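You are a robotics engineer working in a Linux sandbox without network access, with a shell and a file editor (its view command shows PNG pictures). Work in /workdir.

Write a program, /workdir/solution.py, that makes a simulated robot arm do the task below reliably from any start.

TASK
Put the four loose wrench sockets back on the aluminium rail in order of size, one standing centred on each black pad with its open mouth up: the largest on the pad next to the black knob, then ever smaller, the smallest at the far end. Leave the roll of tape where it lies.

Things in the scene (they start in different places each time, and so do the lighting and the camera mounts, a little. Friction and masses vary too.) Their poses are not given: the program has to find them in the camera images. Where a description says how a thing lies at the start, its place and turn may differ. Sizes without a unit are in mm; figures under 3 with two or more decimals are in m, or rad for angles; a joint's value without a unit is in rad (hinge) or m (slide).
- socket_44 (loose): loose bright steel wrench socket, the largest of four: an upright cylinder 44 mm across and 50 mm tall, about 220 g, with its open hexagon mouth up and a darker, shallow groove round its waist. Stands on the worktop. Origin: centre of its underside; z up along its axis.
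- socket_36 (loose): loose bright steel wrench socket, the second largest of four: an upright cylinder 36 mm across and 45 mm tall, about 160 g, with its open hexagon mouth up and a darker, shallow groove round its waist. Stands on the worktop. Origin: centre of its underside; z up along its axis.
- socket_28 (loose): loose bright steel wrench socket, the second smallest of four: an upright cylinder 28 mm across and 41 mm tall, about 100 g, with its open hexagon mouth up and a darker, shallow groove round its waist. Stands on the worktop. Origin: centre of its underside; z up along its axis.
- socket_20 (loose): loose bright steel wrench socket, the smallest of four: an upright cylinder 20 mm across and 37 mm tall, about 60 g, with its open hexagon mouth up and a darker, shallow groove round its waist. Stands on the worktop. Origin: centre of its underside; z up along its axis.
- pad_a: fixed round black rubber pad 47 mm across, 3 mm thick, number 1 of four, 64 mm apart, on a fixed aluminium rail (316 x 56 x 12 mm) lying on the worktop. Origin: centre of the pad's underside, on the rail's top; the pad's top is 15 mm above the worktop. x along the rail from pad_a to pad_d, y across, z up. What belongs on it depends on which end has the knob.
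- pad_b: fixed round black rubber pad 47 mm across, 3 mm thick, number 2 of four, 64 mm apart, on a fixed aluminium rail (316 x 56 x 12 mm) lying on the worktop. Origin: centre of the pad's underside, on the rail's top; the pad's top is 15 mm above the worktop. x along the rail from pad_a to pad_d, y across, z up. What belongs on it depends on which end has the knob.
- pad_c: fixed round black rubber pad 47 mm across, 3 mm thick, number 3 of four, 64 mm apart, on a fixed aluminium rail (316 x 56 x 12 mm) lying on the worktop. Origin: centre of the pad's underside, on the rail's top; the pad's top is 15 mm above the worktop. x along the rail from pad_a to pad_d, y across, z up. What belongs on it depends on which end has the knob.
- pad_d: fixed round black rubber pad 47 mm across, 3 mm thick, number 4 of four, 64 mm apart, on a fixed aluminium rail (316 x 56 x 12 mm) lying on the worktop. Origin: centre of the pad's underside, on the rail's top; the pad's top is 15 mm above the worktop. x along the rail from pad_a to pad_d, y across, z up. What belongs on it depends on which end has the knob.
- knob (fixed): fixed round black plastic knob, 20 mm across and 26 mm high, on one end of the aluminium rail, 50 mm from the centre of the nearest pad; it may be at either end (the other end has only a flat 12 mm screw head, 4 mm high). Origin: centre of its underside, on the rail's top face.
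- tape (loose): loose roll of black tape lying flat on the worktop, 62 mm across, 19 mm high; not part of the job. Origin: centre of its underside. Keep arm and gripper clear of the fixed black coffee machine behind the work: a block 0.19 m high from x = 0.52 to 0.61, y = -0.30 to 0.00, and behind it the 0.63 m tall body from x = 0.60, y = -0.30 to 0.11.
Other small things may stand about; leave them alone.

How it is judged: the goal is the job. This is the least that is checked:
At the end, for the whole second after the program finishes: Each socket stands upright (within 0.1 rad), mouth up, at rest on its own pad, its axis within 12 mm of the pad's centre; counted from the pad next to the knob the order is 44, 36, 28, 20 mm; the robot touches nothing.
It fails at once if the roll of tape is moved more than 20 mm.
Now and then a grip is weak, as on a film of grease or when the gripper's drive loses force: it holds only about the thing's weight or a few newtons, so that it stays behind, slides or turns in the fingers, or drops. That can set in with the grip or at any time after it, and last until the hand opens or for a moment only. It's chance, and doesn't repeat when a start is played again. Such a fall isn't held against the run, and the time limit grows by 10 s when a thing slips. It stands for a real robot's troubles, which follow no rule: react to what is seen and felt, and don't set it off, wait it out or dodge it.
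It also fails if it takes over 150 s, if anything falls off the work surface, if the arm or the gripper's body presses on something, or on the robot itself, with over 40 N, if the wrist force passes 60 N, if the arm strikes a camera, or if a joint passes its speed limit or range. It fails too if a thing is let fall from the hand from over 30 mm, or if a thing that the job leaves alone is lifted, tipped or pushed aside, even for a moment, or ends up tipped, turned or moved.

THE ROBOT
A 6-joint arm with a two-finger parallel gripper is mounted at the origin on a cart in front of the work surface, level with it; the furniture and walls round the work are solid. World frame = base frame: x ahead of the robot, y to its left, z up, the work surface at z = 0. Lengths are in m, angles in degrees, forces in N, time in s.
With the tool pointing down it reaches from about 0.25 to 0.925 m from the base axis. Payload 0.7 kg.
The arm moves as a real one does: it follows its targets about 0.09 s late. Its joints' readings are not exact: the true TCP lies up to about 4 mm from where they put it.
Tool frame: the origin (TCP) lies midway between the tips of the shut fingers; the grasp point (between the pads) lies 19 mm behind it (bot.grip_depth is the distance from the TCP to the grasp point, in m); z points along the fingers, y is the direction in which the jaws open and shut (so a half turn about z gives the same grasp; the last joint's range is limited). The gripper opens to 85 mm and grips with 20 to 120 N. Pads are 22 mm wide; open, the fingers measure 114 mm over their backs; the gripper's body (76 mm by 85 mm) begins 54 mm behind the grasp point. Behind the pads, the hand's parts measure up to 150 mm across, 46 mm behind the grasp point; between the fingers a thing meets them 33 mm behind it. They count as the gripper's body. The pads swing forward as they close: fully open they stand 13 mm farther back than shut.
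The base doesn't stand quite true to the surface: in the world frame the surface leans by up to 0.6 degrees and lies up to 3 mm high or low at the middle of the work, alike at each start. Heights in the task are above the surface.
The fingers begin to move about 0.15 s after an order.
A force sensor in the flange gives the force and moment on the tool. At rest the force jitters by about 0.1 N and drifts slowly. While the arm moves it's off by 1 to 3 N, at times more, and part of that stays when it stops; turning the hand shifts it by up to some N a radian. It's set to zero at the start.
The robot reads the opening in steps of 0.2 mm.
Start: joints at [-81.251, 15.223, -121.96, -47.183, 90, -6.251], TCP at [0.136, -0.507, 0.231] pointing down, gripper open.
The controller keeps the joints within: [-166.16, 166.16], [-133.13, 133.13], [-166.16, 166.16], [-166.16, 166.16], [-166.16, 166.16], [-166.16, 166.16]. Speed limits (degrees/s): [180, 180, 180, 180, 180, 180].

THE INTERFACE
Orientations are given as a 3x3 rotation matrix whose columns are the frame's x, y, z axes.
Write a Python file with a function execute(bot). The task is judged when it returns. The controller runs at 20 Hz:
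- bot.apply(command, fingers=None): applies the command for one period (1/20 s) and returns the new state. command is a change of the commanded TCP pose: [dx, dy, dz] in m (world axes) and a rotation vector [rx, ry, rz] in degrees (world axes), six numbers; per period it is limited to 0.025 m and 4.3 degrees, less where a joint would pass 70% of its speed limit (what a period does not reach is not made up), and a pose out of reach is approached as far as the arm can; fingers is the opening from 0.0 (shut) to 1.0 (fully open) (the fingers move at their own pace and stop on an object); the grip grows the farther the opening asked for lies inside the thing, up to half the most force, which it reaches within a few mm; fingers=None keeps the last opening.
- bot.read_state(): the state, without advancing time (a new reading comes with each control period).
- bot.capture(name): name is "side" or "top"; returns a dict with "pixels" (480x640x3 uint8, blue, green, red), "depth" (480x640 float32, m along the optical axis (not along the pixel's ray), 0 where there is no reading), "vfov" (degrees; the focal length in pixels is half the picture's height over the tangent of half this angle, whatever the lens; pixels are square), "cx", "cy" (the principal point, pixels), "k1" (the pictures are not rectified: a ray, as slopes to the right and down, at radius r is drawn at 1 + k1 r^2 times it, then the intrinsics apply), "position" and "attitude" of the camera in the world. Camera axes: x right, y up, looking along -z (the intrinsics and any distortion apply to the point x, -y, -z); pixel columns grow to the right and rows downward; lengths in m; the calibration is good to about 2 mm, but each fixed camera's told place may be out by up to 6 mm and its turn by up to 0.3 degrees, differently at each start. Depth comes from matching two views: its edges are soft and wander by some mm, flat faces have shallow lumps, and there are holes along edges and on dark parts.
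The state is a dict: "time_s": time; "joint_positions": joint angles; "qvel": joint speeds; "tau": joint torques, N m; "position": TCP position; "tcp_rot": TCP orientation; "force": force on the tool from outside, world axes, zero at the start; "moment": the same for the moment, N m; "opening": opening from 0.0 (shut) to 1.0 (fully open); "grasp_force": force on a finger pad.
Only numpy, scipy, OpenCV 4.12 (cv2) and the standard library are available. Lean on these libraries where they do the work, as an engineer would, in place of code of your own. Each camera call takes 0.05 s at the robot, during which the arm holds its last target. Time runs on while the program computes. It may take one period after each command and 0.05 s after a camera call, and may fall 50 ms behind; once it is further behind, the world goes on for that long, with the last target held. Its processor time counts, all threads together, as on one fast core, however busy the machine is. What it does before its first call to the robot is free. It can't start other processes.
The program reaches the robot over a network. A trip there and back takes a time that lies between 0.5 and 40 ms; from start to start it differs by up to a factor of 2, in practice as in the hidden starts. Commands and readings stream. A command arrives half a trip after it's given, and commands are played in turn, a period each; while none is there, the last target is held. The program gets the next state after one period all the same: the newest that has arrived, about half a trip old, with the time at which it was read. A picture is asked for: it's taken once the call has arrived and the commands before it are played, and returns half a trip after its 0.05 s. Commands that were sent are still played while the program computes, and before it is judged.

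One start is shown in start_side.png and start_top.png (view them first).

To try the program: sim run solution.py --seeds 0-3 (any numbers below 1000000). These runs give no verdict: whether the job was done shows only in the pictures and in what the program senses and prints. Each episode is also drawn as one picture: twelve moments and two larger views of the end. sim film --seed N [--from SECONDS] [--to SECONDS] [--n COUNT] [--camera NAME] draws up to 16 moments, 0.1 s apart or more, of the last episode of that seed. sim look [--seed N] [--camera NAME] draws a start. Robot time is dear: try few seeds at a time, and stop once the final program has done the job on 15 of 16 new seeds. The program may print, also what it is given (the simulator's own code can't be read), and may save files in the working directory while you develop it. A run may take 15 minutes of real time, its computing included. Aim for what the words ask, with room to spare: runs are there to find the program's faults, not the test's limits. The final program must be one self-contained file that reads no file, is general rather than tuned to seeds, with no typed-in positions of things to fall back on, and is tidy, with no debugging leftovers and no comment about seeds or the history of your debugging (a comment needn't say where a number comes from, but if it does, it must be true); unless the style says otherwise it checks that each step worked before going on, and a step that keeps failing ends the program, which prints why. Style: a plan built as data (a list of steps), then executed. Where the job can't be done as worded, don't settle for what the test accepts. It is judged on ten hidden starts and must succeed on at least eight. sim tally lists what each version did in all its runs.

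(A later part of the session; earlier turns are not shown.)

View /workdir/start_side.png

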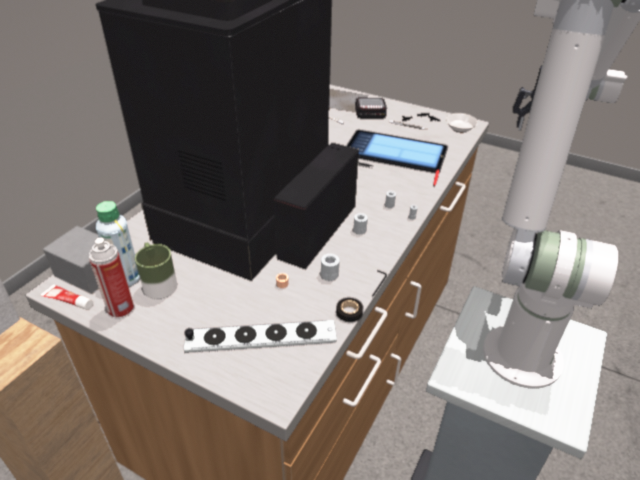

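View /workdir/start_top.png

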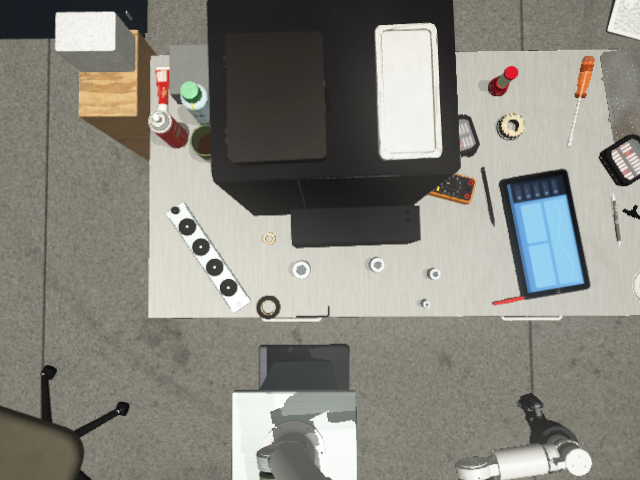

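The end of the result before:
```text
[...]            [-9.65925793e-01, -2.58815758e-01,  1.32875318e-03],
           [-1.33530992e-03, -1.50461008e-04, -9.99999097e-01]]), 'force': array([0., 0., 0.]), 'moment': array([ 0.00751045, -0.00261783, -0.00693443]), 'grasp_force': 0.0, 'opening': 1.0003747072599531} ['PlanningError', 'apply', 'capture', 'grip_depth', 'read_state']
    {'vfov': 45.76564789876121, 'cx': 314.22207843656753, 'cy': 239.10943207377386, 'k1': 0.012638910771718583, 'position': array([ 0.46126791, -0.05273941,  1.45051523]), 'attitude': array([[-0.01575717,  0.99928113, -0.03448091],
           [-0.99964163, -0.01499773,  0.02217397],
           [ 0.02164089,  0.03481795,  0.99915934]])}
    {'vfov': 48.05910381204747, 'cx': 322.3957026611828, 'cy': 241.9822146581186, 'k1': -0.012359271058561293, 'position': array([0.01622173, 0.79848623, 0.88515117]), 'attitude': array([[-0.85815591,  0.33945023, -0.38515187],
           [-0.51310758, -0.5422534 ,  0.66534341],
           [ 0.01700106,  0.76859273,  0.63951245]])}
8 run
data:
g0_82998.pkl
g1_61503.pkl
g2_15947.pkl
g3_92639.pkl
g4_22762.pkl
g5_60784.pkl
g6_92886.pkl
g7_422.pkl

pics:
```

```bash
cd /workdir; cd data; mv g1_* s0.pkl; mv g3_* s1.pkl; mv g0_* s2.pkl; mv g2_* s3.pkl; mv g5_* s4.pkl; mv g4_* s5.pkl; mv g6_* s6.pkl; mv g7_* s7.pkl; cd ..
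cat > v.py <<'E'
import pickle,numpy as np,cv2
T=[];S=[]
for s in range(8):
    d=pickle.load(open(f'data/s{s}.pkl','rb'))
    T.append(cv2.resize(d['top'][0]['pixels'][140:350,110:510],None,fx=2,fy=2,interpolation=cv2.INTER_CUBIC))
    S.append(cv2.resize(d['side'][0]['pixels'][140:420,110:510],None,fx=2,fy=2,interpolation=cv2.INTER_CUBIC))
print(d['gd'])
cv2.imwrite('t.png',np.vstack([np.hstack(T[i:i+2]) for i in range(0,8,2)]))
cv2.imwrite('s.png',np.vstack([np.hstack(S[i:i+2]) for i in range(0,8,2)]))
E
python3 v.py; python3 -c "import matplotlib"
```

View /workdir/t.png

View /workdir/s.png

```text
0.0187
Traceback (most recent call last):
  File "<string>", line 1, in <module>
    import matplotlib
ModuleNotFoundError: No module named 'matplotlib'
```

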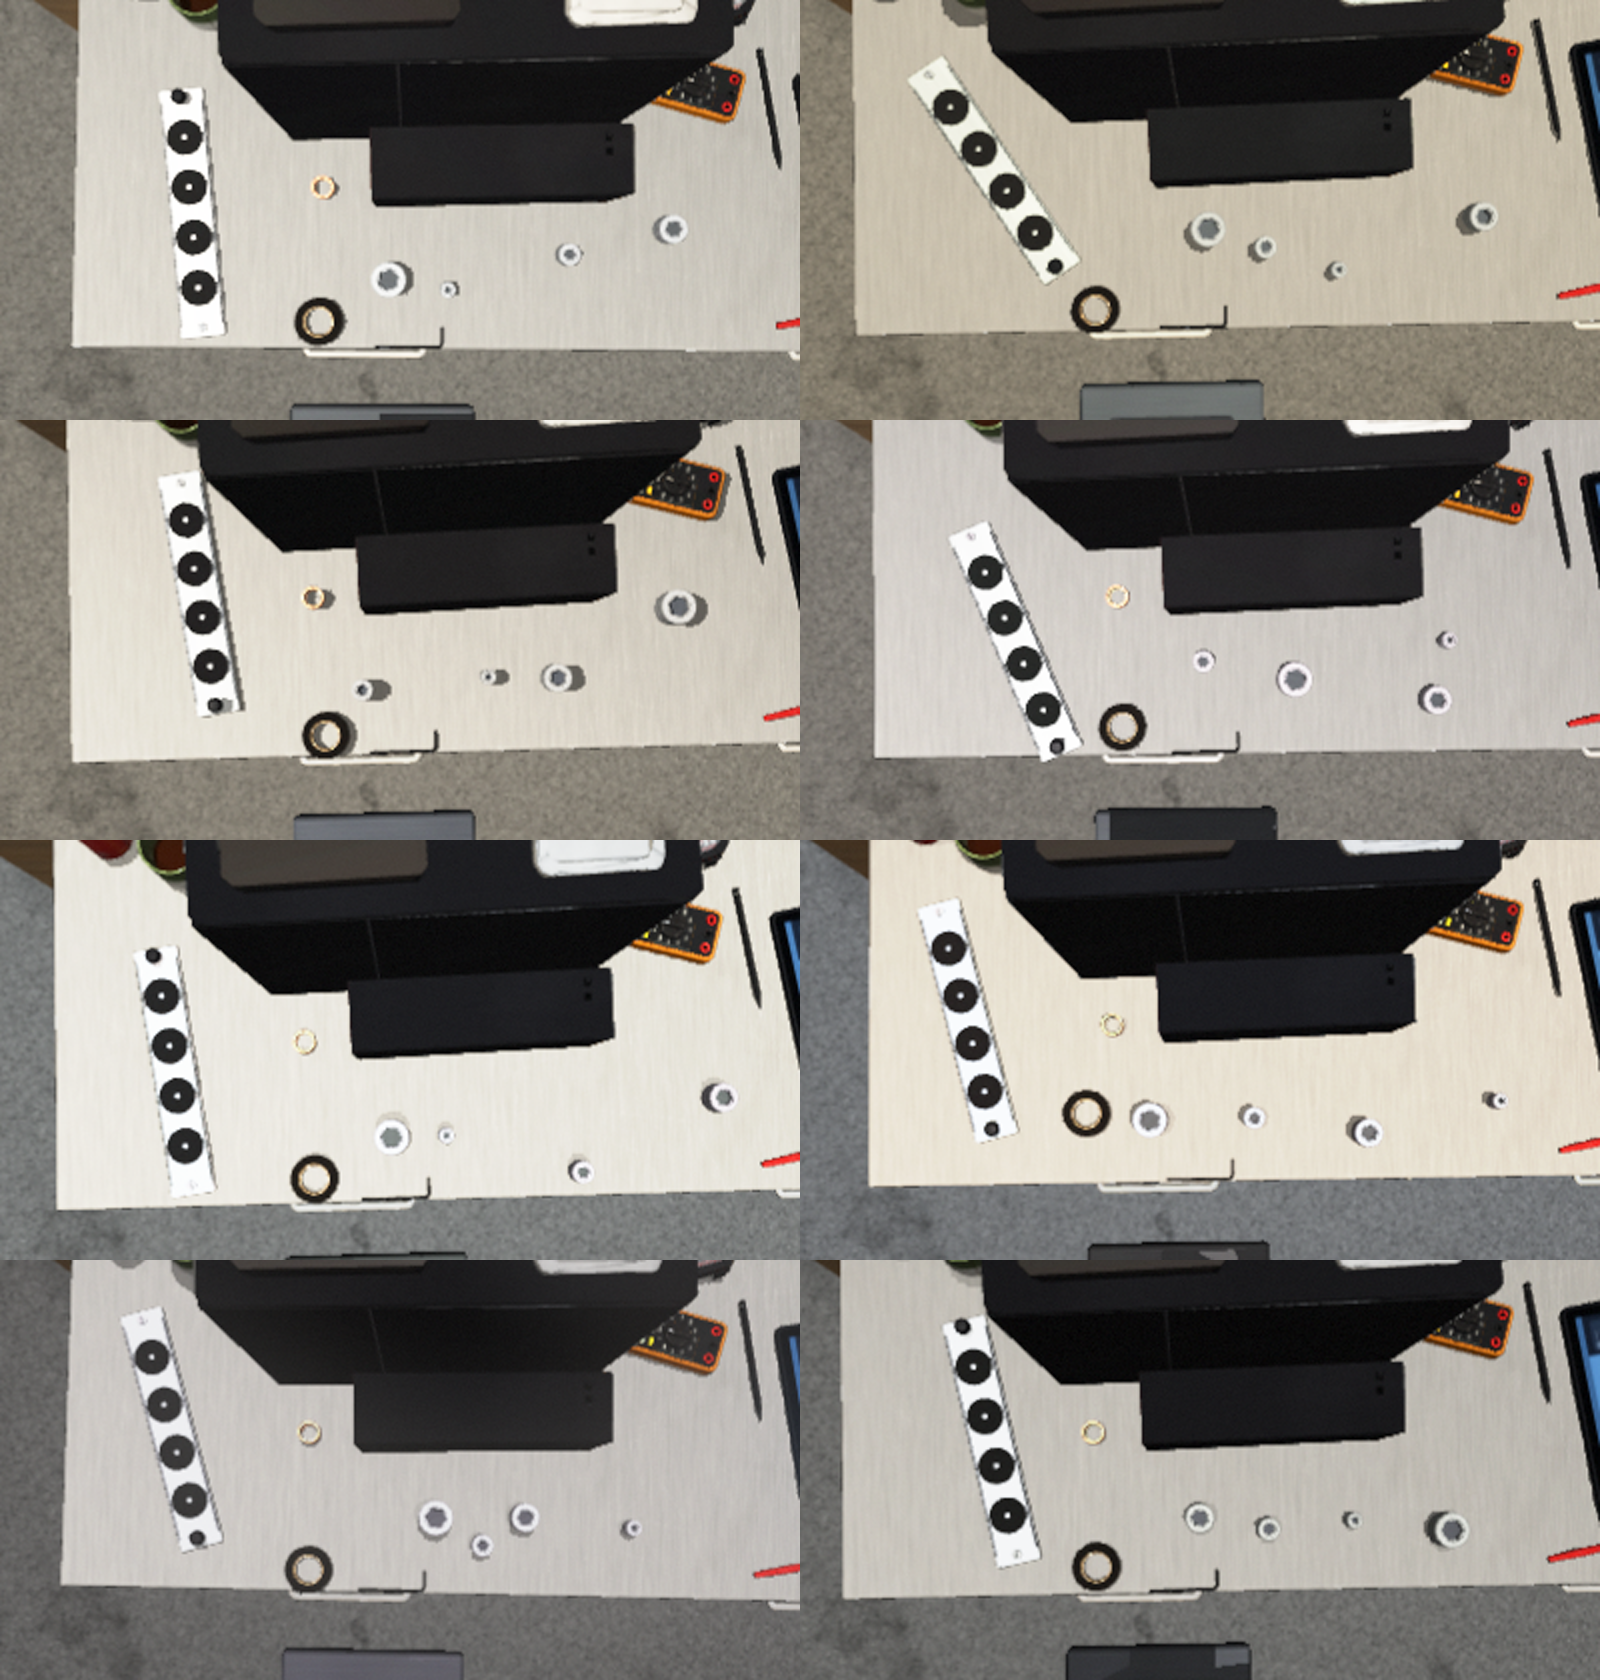

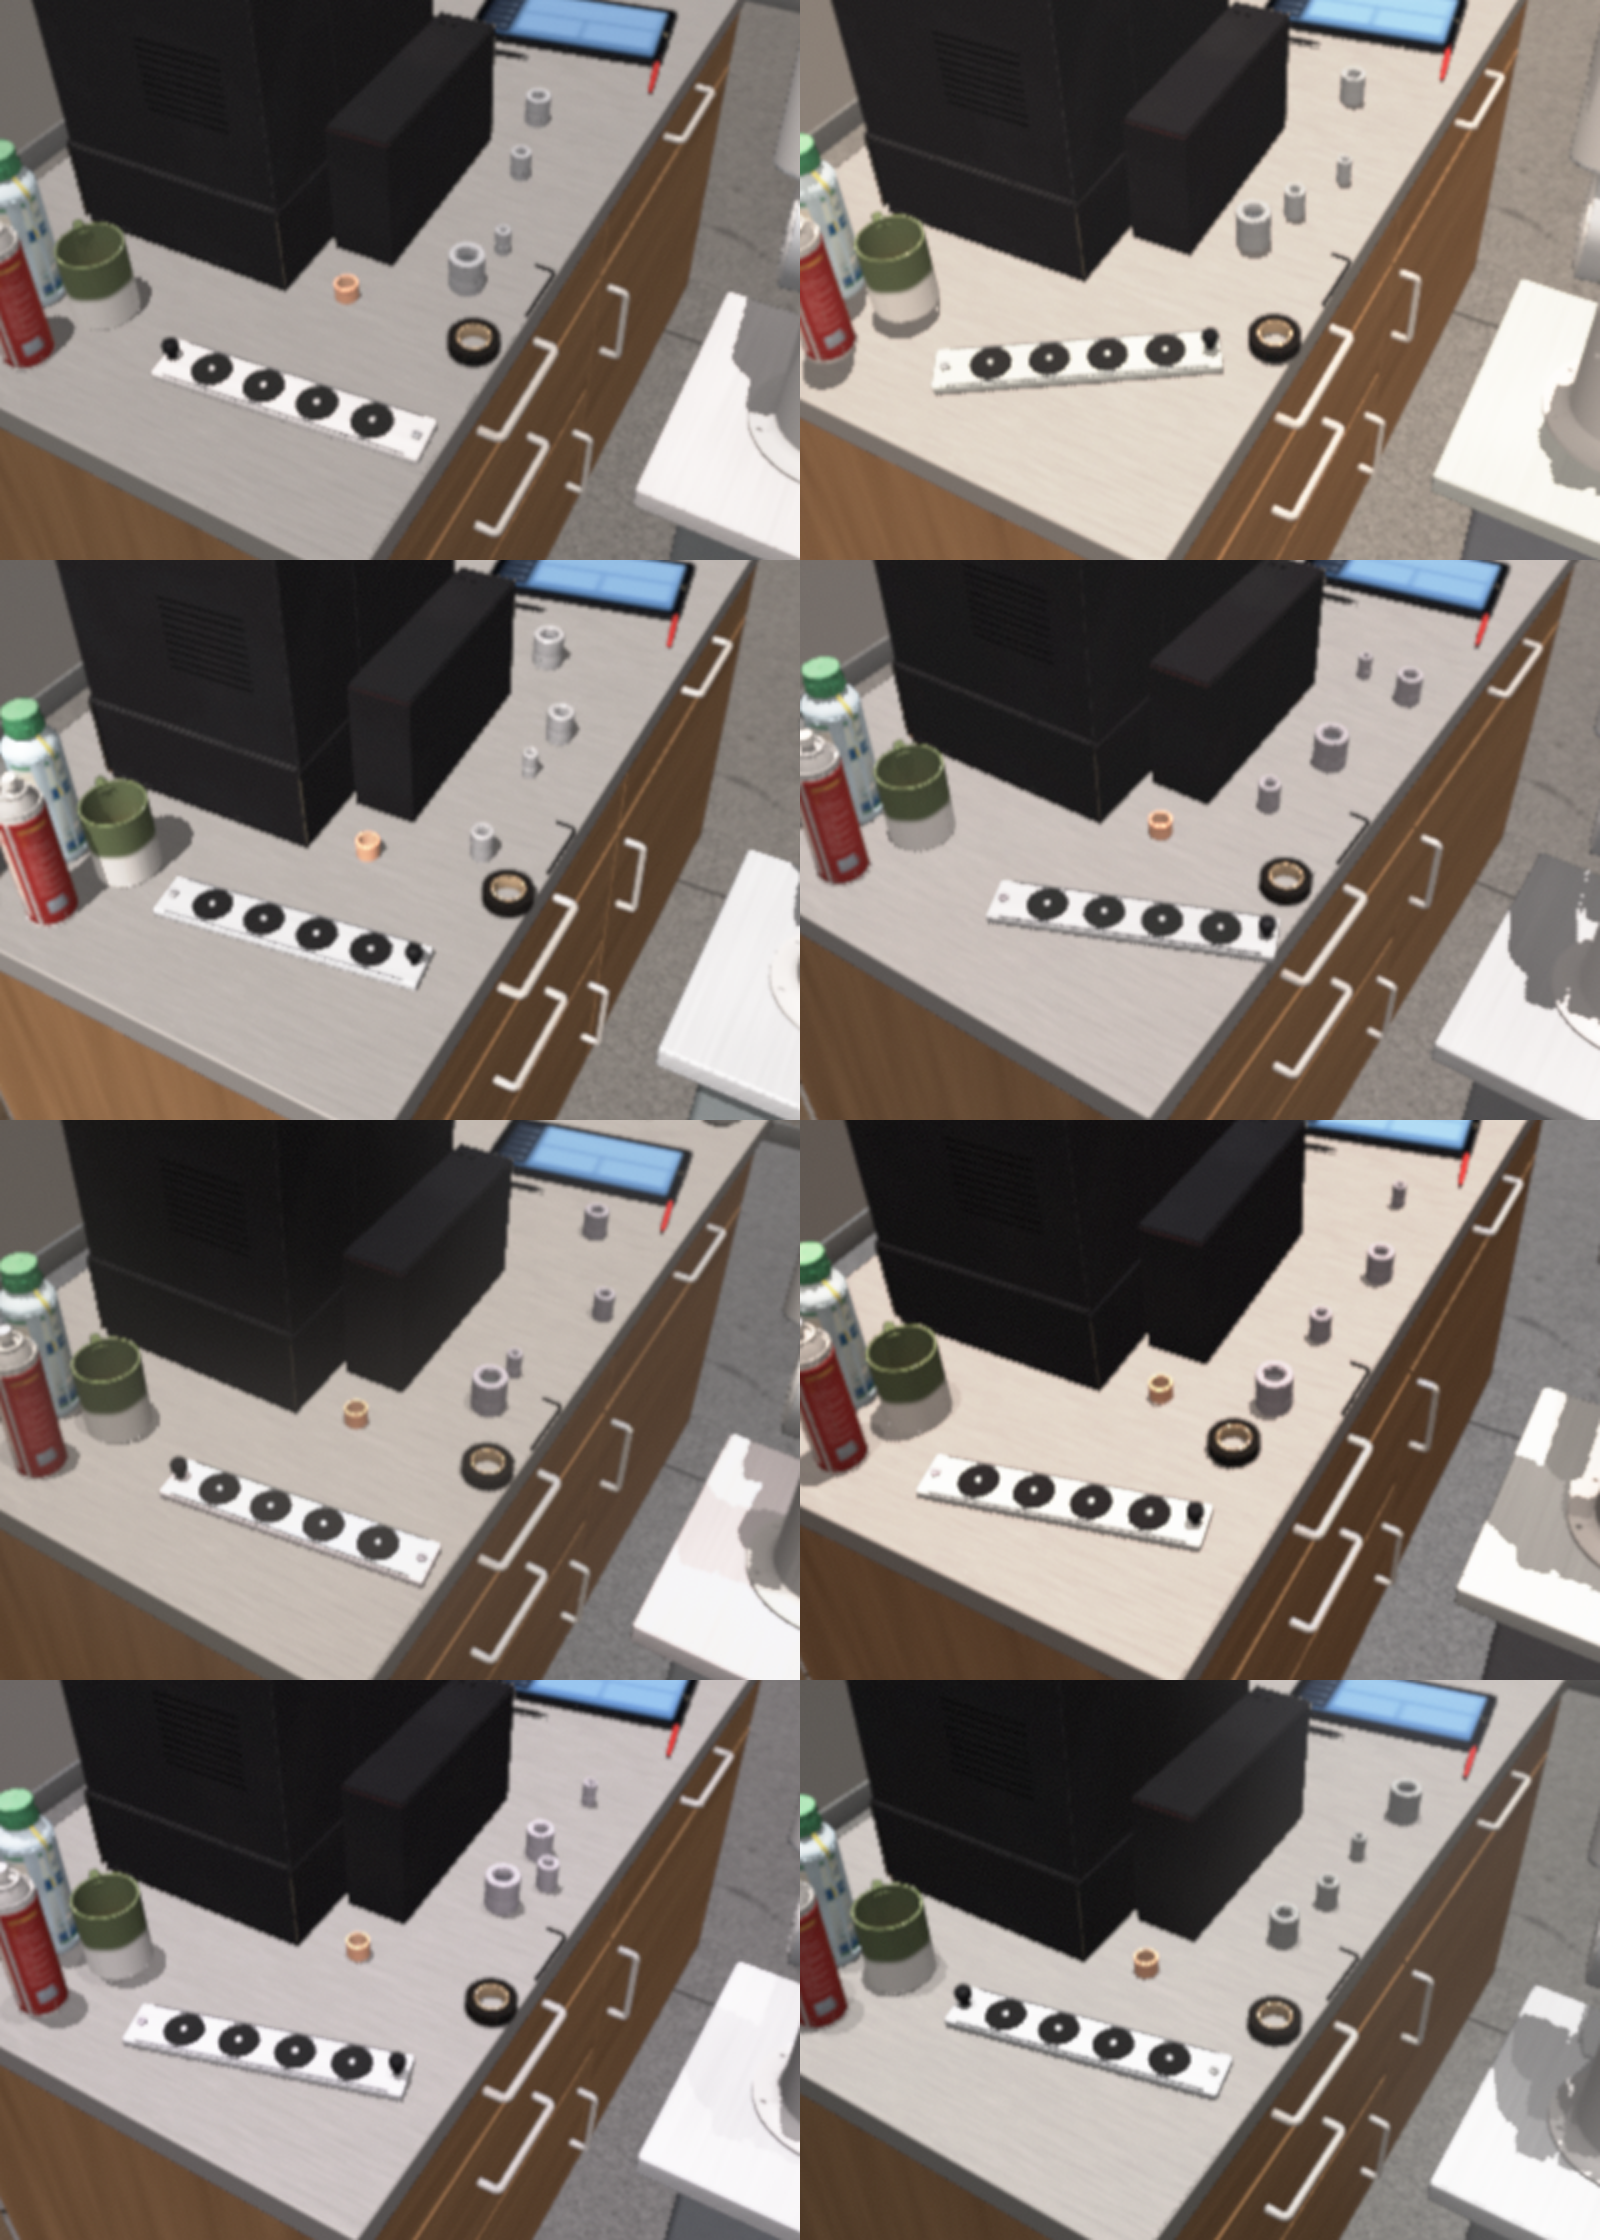

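```bash
cd /workdir; cat > v2.py <<'E'
import pickle,numpy as np,cv2
def rays(c):
    f=240/np.tan(np.radians(c['vfov'])/2)
    u,v=np.meshgrid(np.arange(640),np.arange(480))
    x=(u-c['cx'])/f;y=(v-c['cy'])/f
    a,b=x.copy(),y.copy()
    for _ in range(3):
        k=1+c['k1']*(a*a+b*b);a=x/k;b=y/k
    return np.stack([a,-b,-np.ones_like(a)],-1)@c['attitude'].T
def cloud(cs):
    D=np.stack([c['depth'] for c in cs]);n=(D>0).sum(0);d=D.sum(0)/np.maximum(n,1)
    P=cs[0]['position']+rays(cs[0])*d[...,None];P[n==0]=np.nan
    return P
if __name__=='__main__':
  T=[];S=[]
  for s in range(8):
    d=pickle.load(open(f'data/s{s}.pkl','rb'))
    for n,L,sl in(('top',T,np.s_[140:350,110:510]),('side',S,np.s_[140:420,110:510])):
        P=cloud(d[n])
        m=(abs(P[...,2])<.015)&(P[...,0]>.35)&(P[...,0]<.6)&(abs(P[...,1])<.4)
        Q=P[m]
        A=np.c_[Q[:,0]-.45,Q[:,1],np.ones(len(Q))];w=np.ones(len(Q),bool)
        for _ in range(4):
            co=np.linalg.lstsq(A[w],Q[w,2],rcond=None)[0];r=Q[:,2]-A@co;w=abs(r)<2.5*r[w].std()
        print(s,n,np.degrees(co[:2]).round(2),(co[2]*1e3).round(1),(r[w].std()*1e3).round(2),'frame diff',np.median(abs(d[n][0]['depth']-d[n][1]['depth'])[m])*1e3)
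        h=P[...,2]-(co[0]*(P[...,0]-.45)+co[1]*P[...,1]+co[2])
        im=cv2.applyColorMap(np.clip((np.nan_to_num(h)+.01)/.07*255,0,255).astype('u1'),cv2.COLORMAP_TURBO);im[np.isnan(h)]=255
        L.append(cv2.resize(im[sl],None,fx=2,fy=2,interpolation=cv2.INTER_NEAREST))
  cv2.imwrite('t.png',np.vstack([np.hstack(T[i:i+2]) for i in range(0,8,2)]))
  cv2.imwrite('s.png',np.vstack([np.hstack(S[i:i+2]) for i in range(0,4,2)]))
E
python3 v2.py
```

View /workdir/t.png

View /workdir/s.png

```text
0 top [0.38 0.21] 8.1 2.5 frame diff 3.4298897
0 side [-0.21  0.09] 0.8 2.38 frame diff 2.8640032
1 top [-0.02  0.37] -2.2 2.82 frame diff 3.4821033
1 side [-0.24 -0.04] 2.4 2.08 frame diff 2.9417872
2 top [-0.11  0.3 ] 1.6 2.84 frame diff 3.6484003
2 side [0.87 0.29] -6.0 2.72 frame diff 2.989173
3 top [-0.28  0.04] -1.0 2.89 frame diff 3.595829
3 side [ 0.4  -0.16] 6.5 2.44 frame diff 2.9280186
4 top [-0.23  0.16] -3.0 2.61 frame diff 3.3820271
4 side [-0.46  0.25] -0.9 3.23 frame diff 2.9274225
5 top [-0.09  0.25] -5.1 2.85 frame diff 3.6290884
5 side [0.28 0.17] -1.4 2.56 frame diff 2.893567
6 top [0.53 0.08] 0.1 2.93 frame diff 3.6862493
6 side [ 0.32 -0.  ] 7.0 2.27 frame diff 2.8746128
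7 top [0.1  0.27] -4.4 2.83 frame diff 3.456533
7 side [-0.23  0.03] 5.5 2.1 frame diff 2.9335022
```

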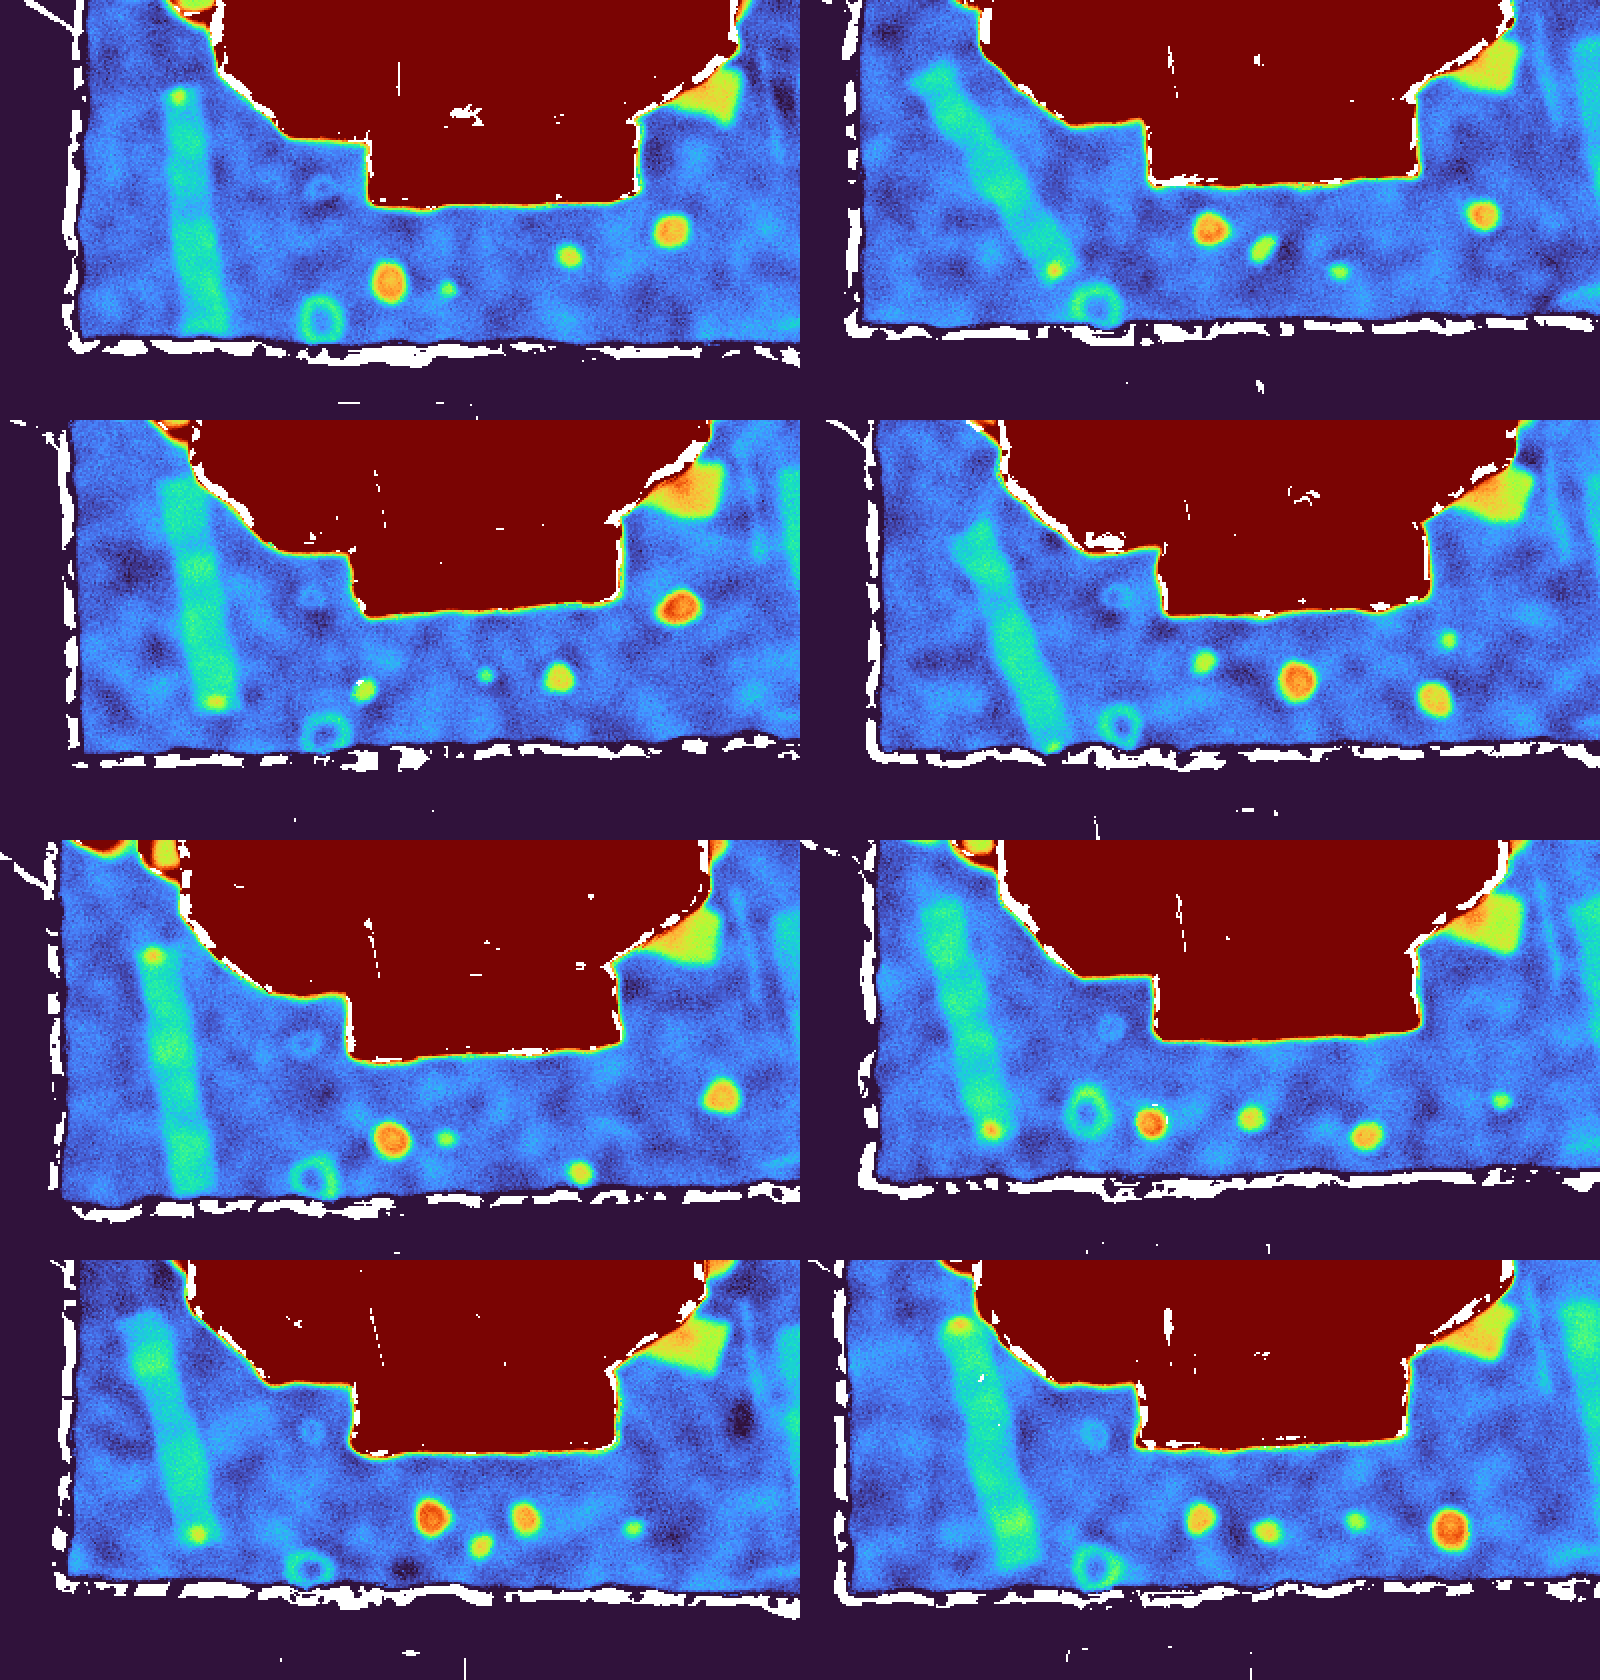

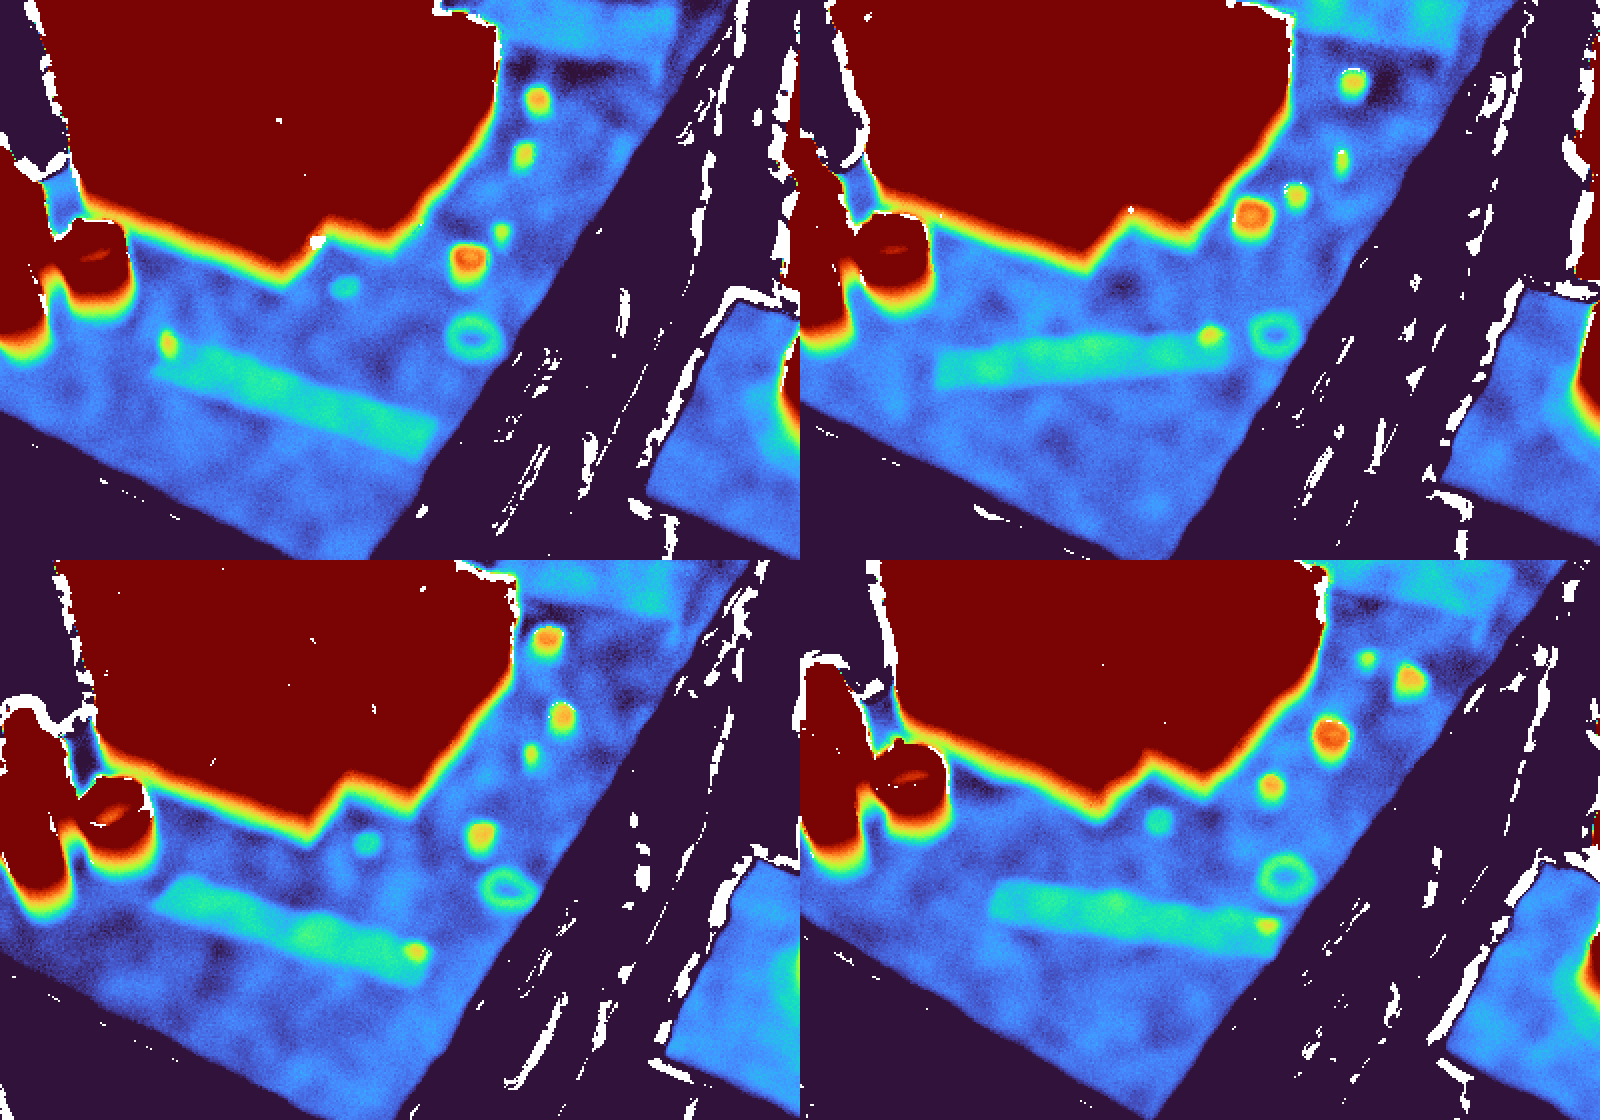

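```bash
cd /workdir; cat > v3.py <<'E'
from v2 import *
from scipy import ndimage as N
rows=[]
for s in range(8):
    d=pickle.load(open(f'data/s{s}.pkl','rb'));P=cloud(d['top'])
    m=(abs(P[...,2])<.015)&(P[...,0]>.35)&(P[...,0]<.6)&(abs(P[...,1])<.4)
    h=np.nan_to_num(P[...,2]-np.median(P[m][:,2]));h=cv2.GaussianBlur(h,(0,0),1)
    l,n=N.label((h>.012)&(P[...,0]>.33)&(P[...,0]<.515)&(P[...,1]<.1)&(P[...,1]>-.45))
    im=np.mean([c['pixels'] for c in d['top']],0).astype('u1');B=[]
    for i in range(1,n+1):
        k=l==i
        if .02<h[k].max()<.065 and k.sum()>10:
            v,u=np.mean(np.nonzero(k),1).round().astype(int);B.append((h[k].sum(),u,v,P[k].mean(0)[:2].round(3),h[k].max().round(3)))
    B.sort(key=lambda b:-b[0]);print(s,[(round(b[0],1),b[3].tolist(),float(b[4])) for b in B])
    r=[cv2.resize(im[b[2]-16:b[2]+16,b[1]-16:b[1]+16],None,fx=6,fy=6,interpolation=cv2.INTER_NEAREST) for b in B][:6]
    rows.append(np.hstack(r+[np.zeros_like(r[0])]*(6-len(r))))
cv2.imwrite('t.png',np.vstack(rows))
E
python3 v3.py
cat > probe.py <<'E'
import pickle,numpy as np
from scipy.spatial.transform import Rotation as Ro
def execute(bot):
    s=bot.read_state();C=[s['position'].copy(),Ro.from_matrix(s['tcp_rot'])];log=[]
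    def go(p,R,f=None,v=.25):
        p=np.array(p);dp=p-C[0];dr=(R*C[1].inv()).as_rotvec(degrees=True)
        n=int(max(np.linalg.norm(dp)/v,np.linalg.norm(dr)/45,.3)*20*1.5)
        t=np.linspace(0,1,n+1);e=np.diff(3*t*t-2*t**3)
        for k in e: log.append(bot.apply(np.r_[dp*k,dr*k],f))
        for k in range(10): log.append(bot.apply(np.zeros(6),f))
        C[:]=p,R;s=log[-1];print(p,((s['position']-p)*1e3).round(2),s['joint_positions'].round(1),s['force'].round(2),s['opening'])
    def D(yaw,tx=0,ty=0): return Ro.from_euler('y',ty,degrees=True)*Ro.from_euler('x',tx,degrees=True)*Ro.from_euler('z',yaw,degrees=True)*Ro.from_euler('x',180,degrees=True)
    out=[]
    def snap(): out.append(dict(state=bot.read_state(),top=[bot.capture('top') for _ in range(2)],side=[bot.capture('side') for _ in range(2)]))
    snap()
    go([.35,-.25,.22],D(-30));go([.28,.1,.15],D(0));snap()
    go([.42,.12,.10],D(0),0);snap()
    go([.46,.12,.08],D(0,ty=-40),0);snap()
    go([.46,.12,.08],D(0,ty=-40),.4);snap()
    go([.44,-.15,.10],D(0),.7);snap()
    pickle.dump((out,log),open('/workdir/data/probe.pkl','wb'))
E
sim run probe.py --seeds 0
python3 - <<'E'
import pickle,numpy as np,cv2
o,l=pickle.load(open('/workdir/data/probe.pkl','rb'))
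cv2.imwrite('/workdir/s.png',np.vstack([np.hstack([cv2.resize(x['top'][0]['pixels'][150:450,120:520],(640,480)),x['side'][0]['pixels']]) for x in o[1:]]))
E
```

View /workdir/t.png

View /workdir/s.png

```text
0 [(np.float64(9.9), [0.429, -0.024], 0.04), (np.float64(7.2), [0.494, -0.376], 0.038), (np.float64(2.4), [0.462, -0.249], 0.031), (np.float64(0.6), [0.42, -0.097], 0.021)]
1 [(np.float64(7.9), [0.461, -0.067], 0.042), (np.float64(5.1), [0.474, -0.409], 0.037), (np.float64(2.2), [0.437, -0.131], 0.027), (np.float64(0.8), [0.405, -0.228], 0.022), (np.float64(0.8), [0.513, -0.089], 0.044), (np.float64(0.7), [0.513, -0.191], 0.025), (np.float64(0.2), [0.515, -0.14], 0.026)]
2 [(np.float64(4.1), [0.436, -0.25], 0.032), (np.float64(3.3), [0.508, -0.402], 0.044), (np.float64(2.0), [0.428, -0.001], 0.028)]
3 [(np.float64(11.0), [0.433, -0.173], 0.043), (np.float64(6.7), [0.407, -0.348], 0.036), (np.float64(2.1), [0.458, -0.055], 0.027), (np.float64(1.0), [0.483, -0.368], 0.025), (np.float64(0.4), [0.513, -0.128], 0.029)]
4 [(np.float64(9.7), [0.412, -0.044], 0.042), (np.float64(2.6), [0.364, -0.279], 0.032), (np.float64(1.9), [0.451, -0.444], 0.036), (np.float64(1.0), [0.411, -0.113], 0.024), (np.float64(0.9), [0.513, -0.259], 0.038)]
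5 [(np.float64(7.5), [0.416, 0.012], 0.044), (np.float64(5.0), [0.394, -0.263], 0.036), (np.float64(3.4), [0.42, -0.116], 0.033), (np.float64(2.8), [0.437, 0.081], 0.022), (np.float64(0.8), [0.436, -0.438], 0.022)]
6 [(np.float64(10.0), [0.439, -0.103], 0.046), (np.float64(6.0), [0.439, -0.222], 0.038), (np.float64(2.7), [0.404, -0.166], 0.033), (np.float64(1.1), [0.513, -0.034], 0.062), (np.float64(0.9), [0.431, -0.361], 0.023)]
7 [(np.float64(11.4), [0.417, -0.386], 0.044), (np.float64(5.2), [0.436, -0.072], 0.036), (np.float64(2.9), [0.418, -0.157], 0.032), (np.float64(1.2), [0.43, -0.269], 0.024)]
seed 0: ran (14.33 s)
  peaks (forces smoothed over 0.04 s; joint_speed as a share of its limit): {'wrist_N': 1.15, 'joint_speed': 0.62}
  printed:
    [ 0.35 -0.25  0.22] [-0.58  0.54 -0.13] [ -43.2    6.7 -136.8  -53.5   90.   -13.2] [-5.54 -1.47 -0.74] 1.0003747072599531
    [0.28 0.1  0.15] [ 0.02 -0.05  0.64] [   8.6   10.6 -162.8  -83.5   90.     8.5] [-8.35 -4.48  0.04] 1.0003747072599531
    [0.42 0.12 0.1 ] [-0.6  -0.08 -0.29] [   8.4   29.2 -144.   -83.2   90.     8.4] [-8.84 -3.93 -0.2 ] 0.0
    [0.46 0.12 0.08] [11.54  4.26  5.95] [  11.3   68.8 -148.3 -166.1   82.7    8.8] [-6.87 -4.46 -4.34] 0.0
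    [0.46 0.12 0.08] [11.2   4.3   5.09] [  11.3   68.9 -148.3 -166.1   82.7    8.8] [-6.93 -4.57 -4.19] 0.40070257611241217
    [ 0.44 -0.15  0.1 ] [11.    4.74  4.68] [ -24.6   29.3 -137.3  -76.2   89.6  -24.6] [-8.49 -3.24  0.06] 0.6991569086651053
seed 0 drawn, picture: /workdir/pics/film_9_0.png
1 run
```

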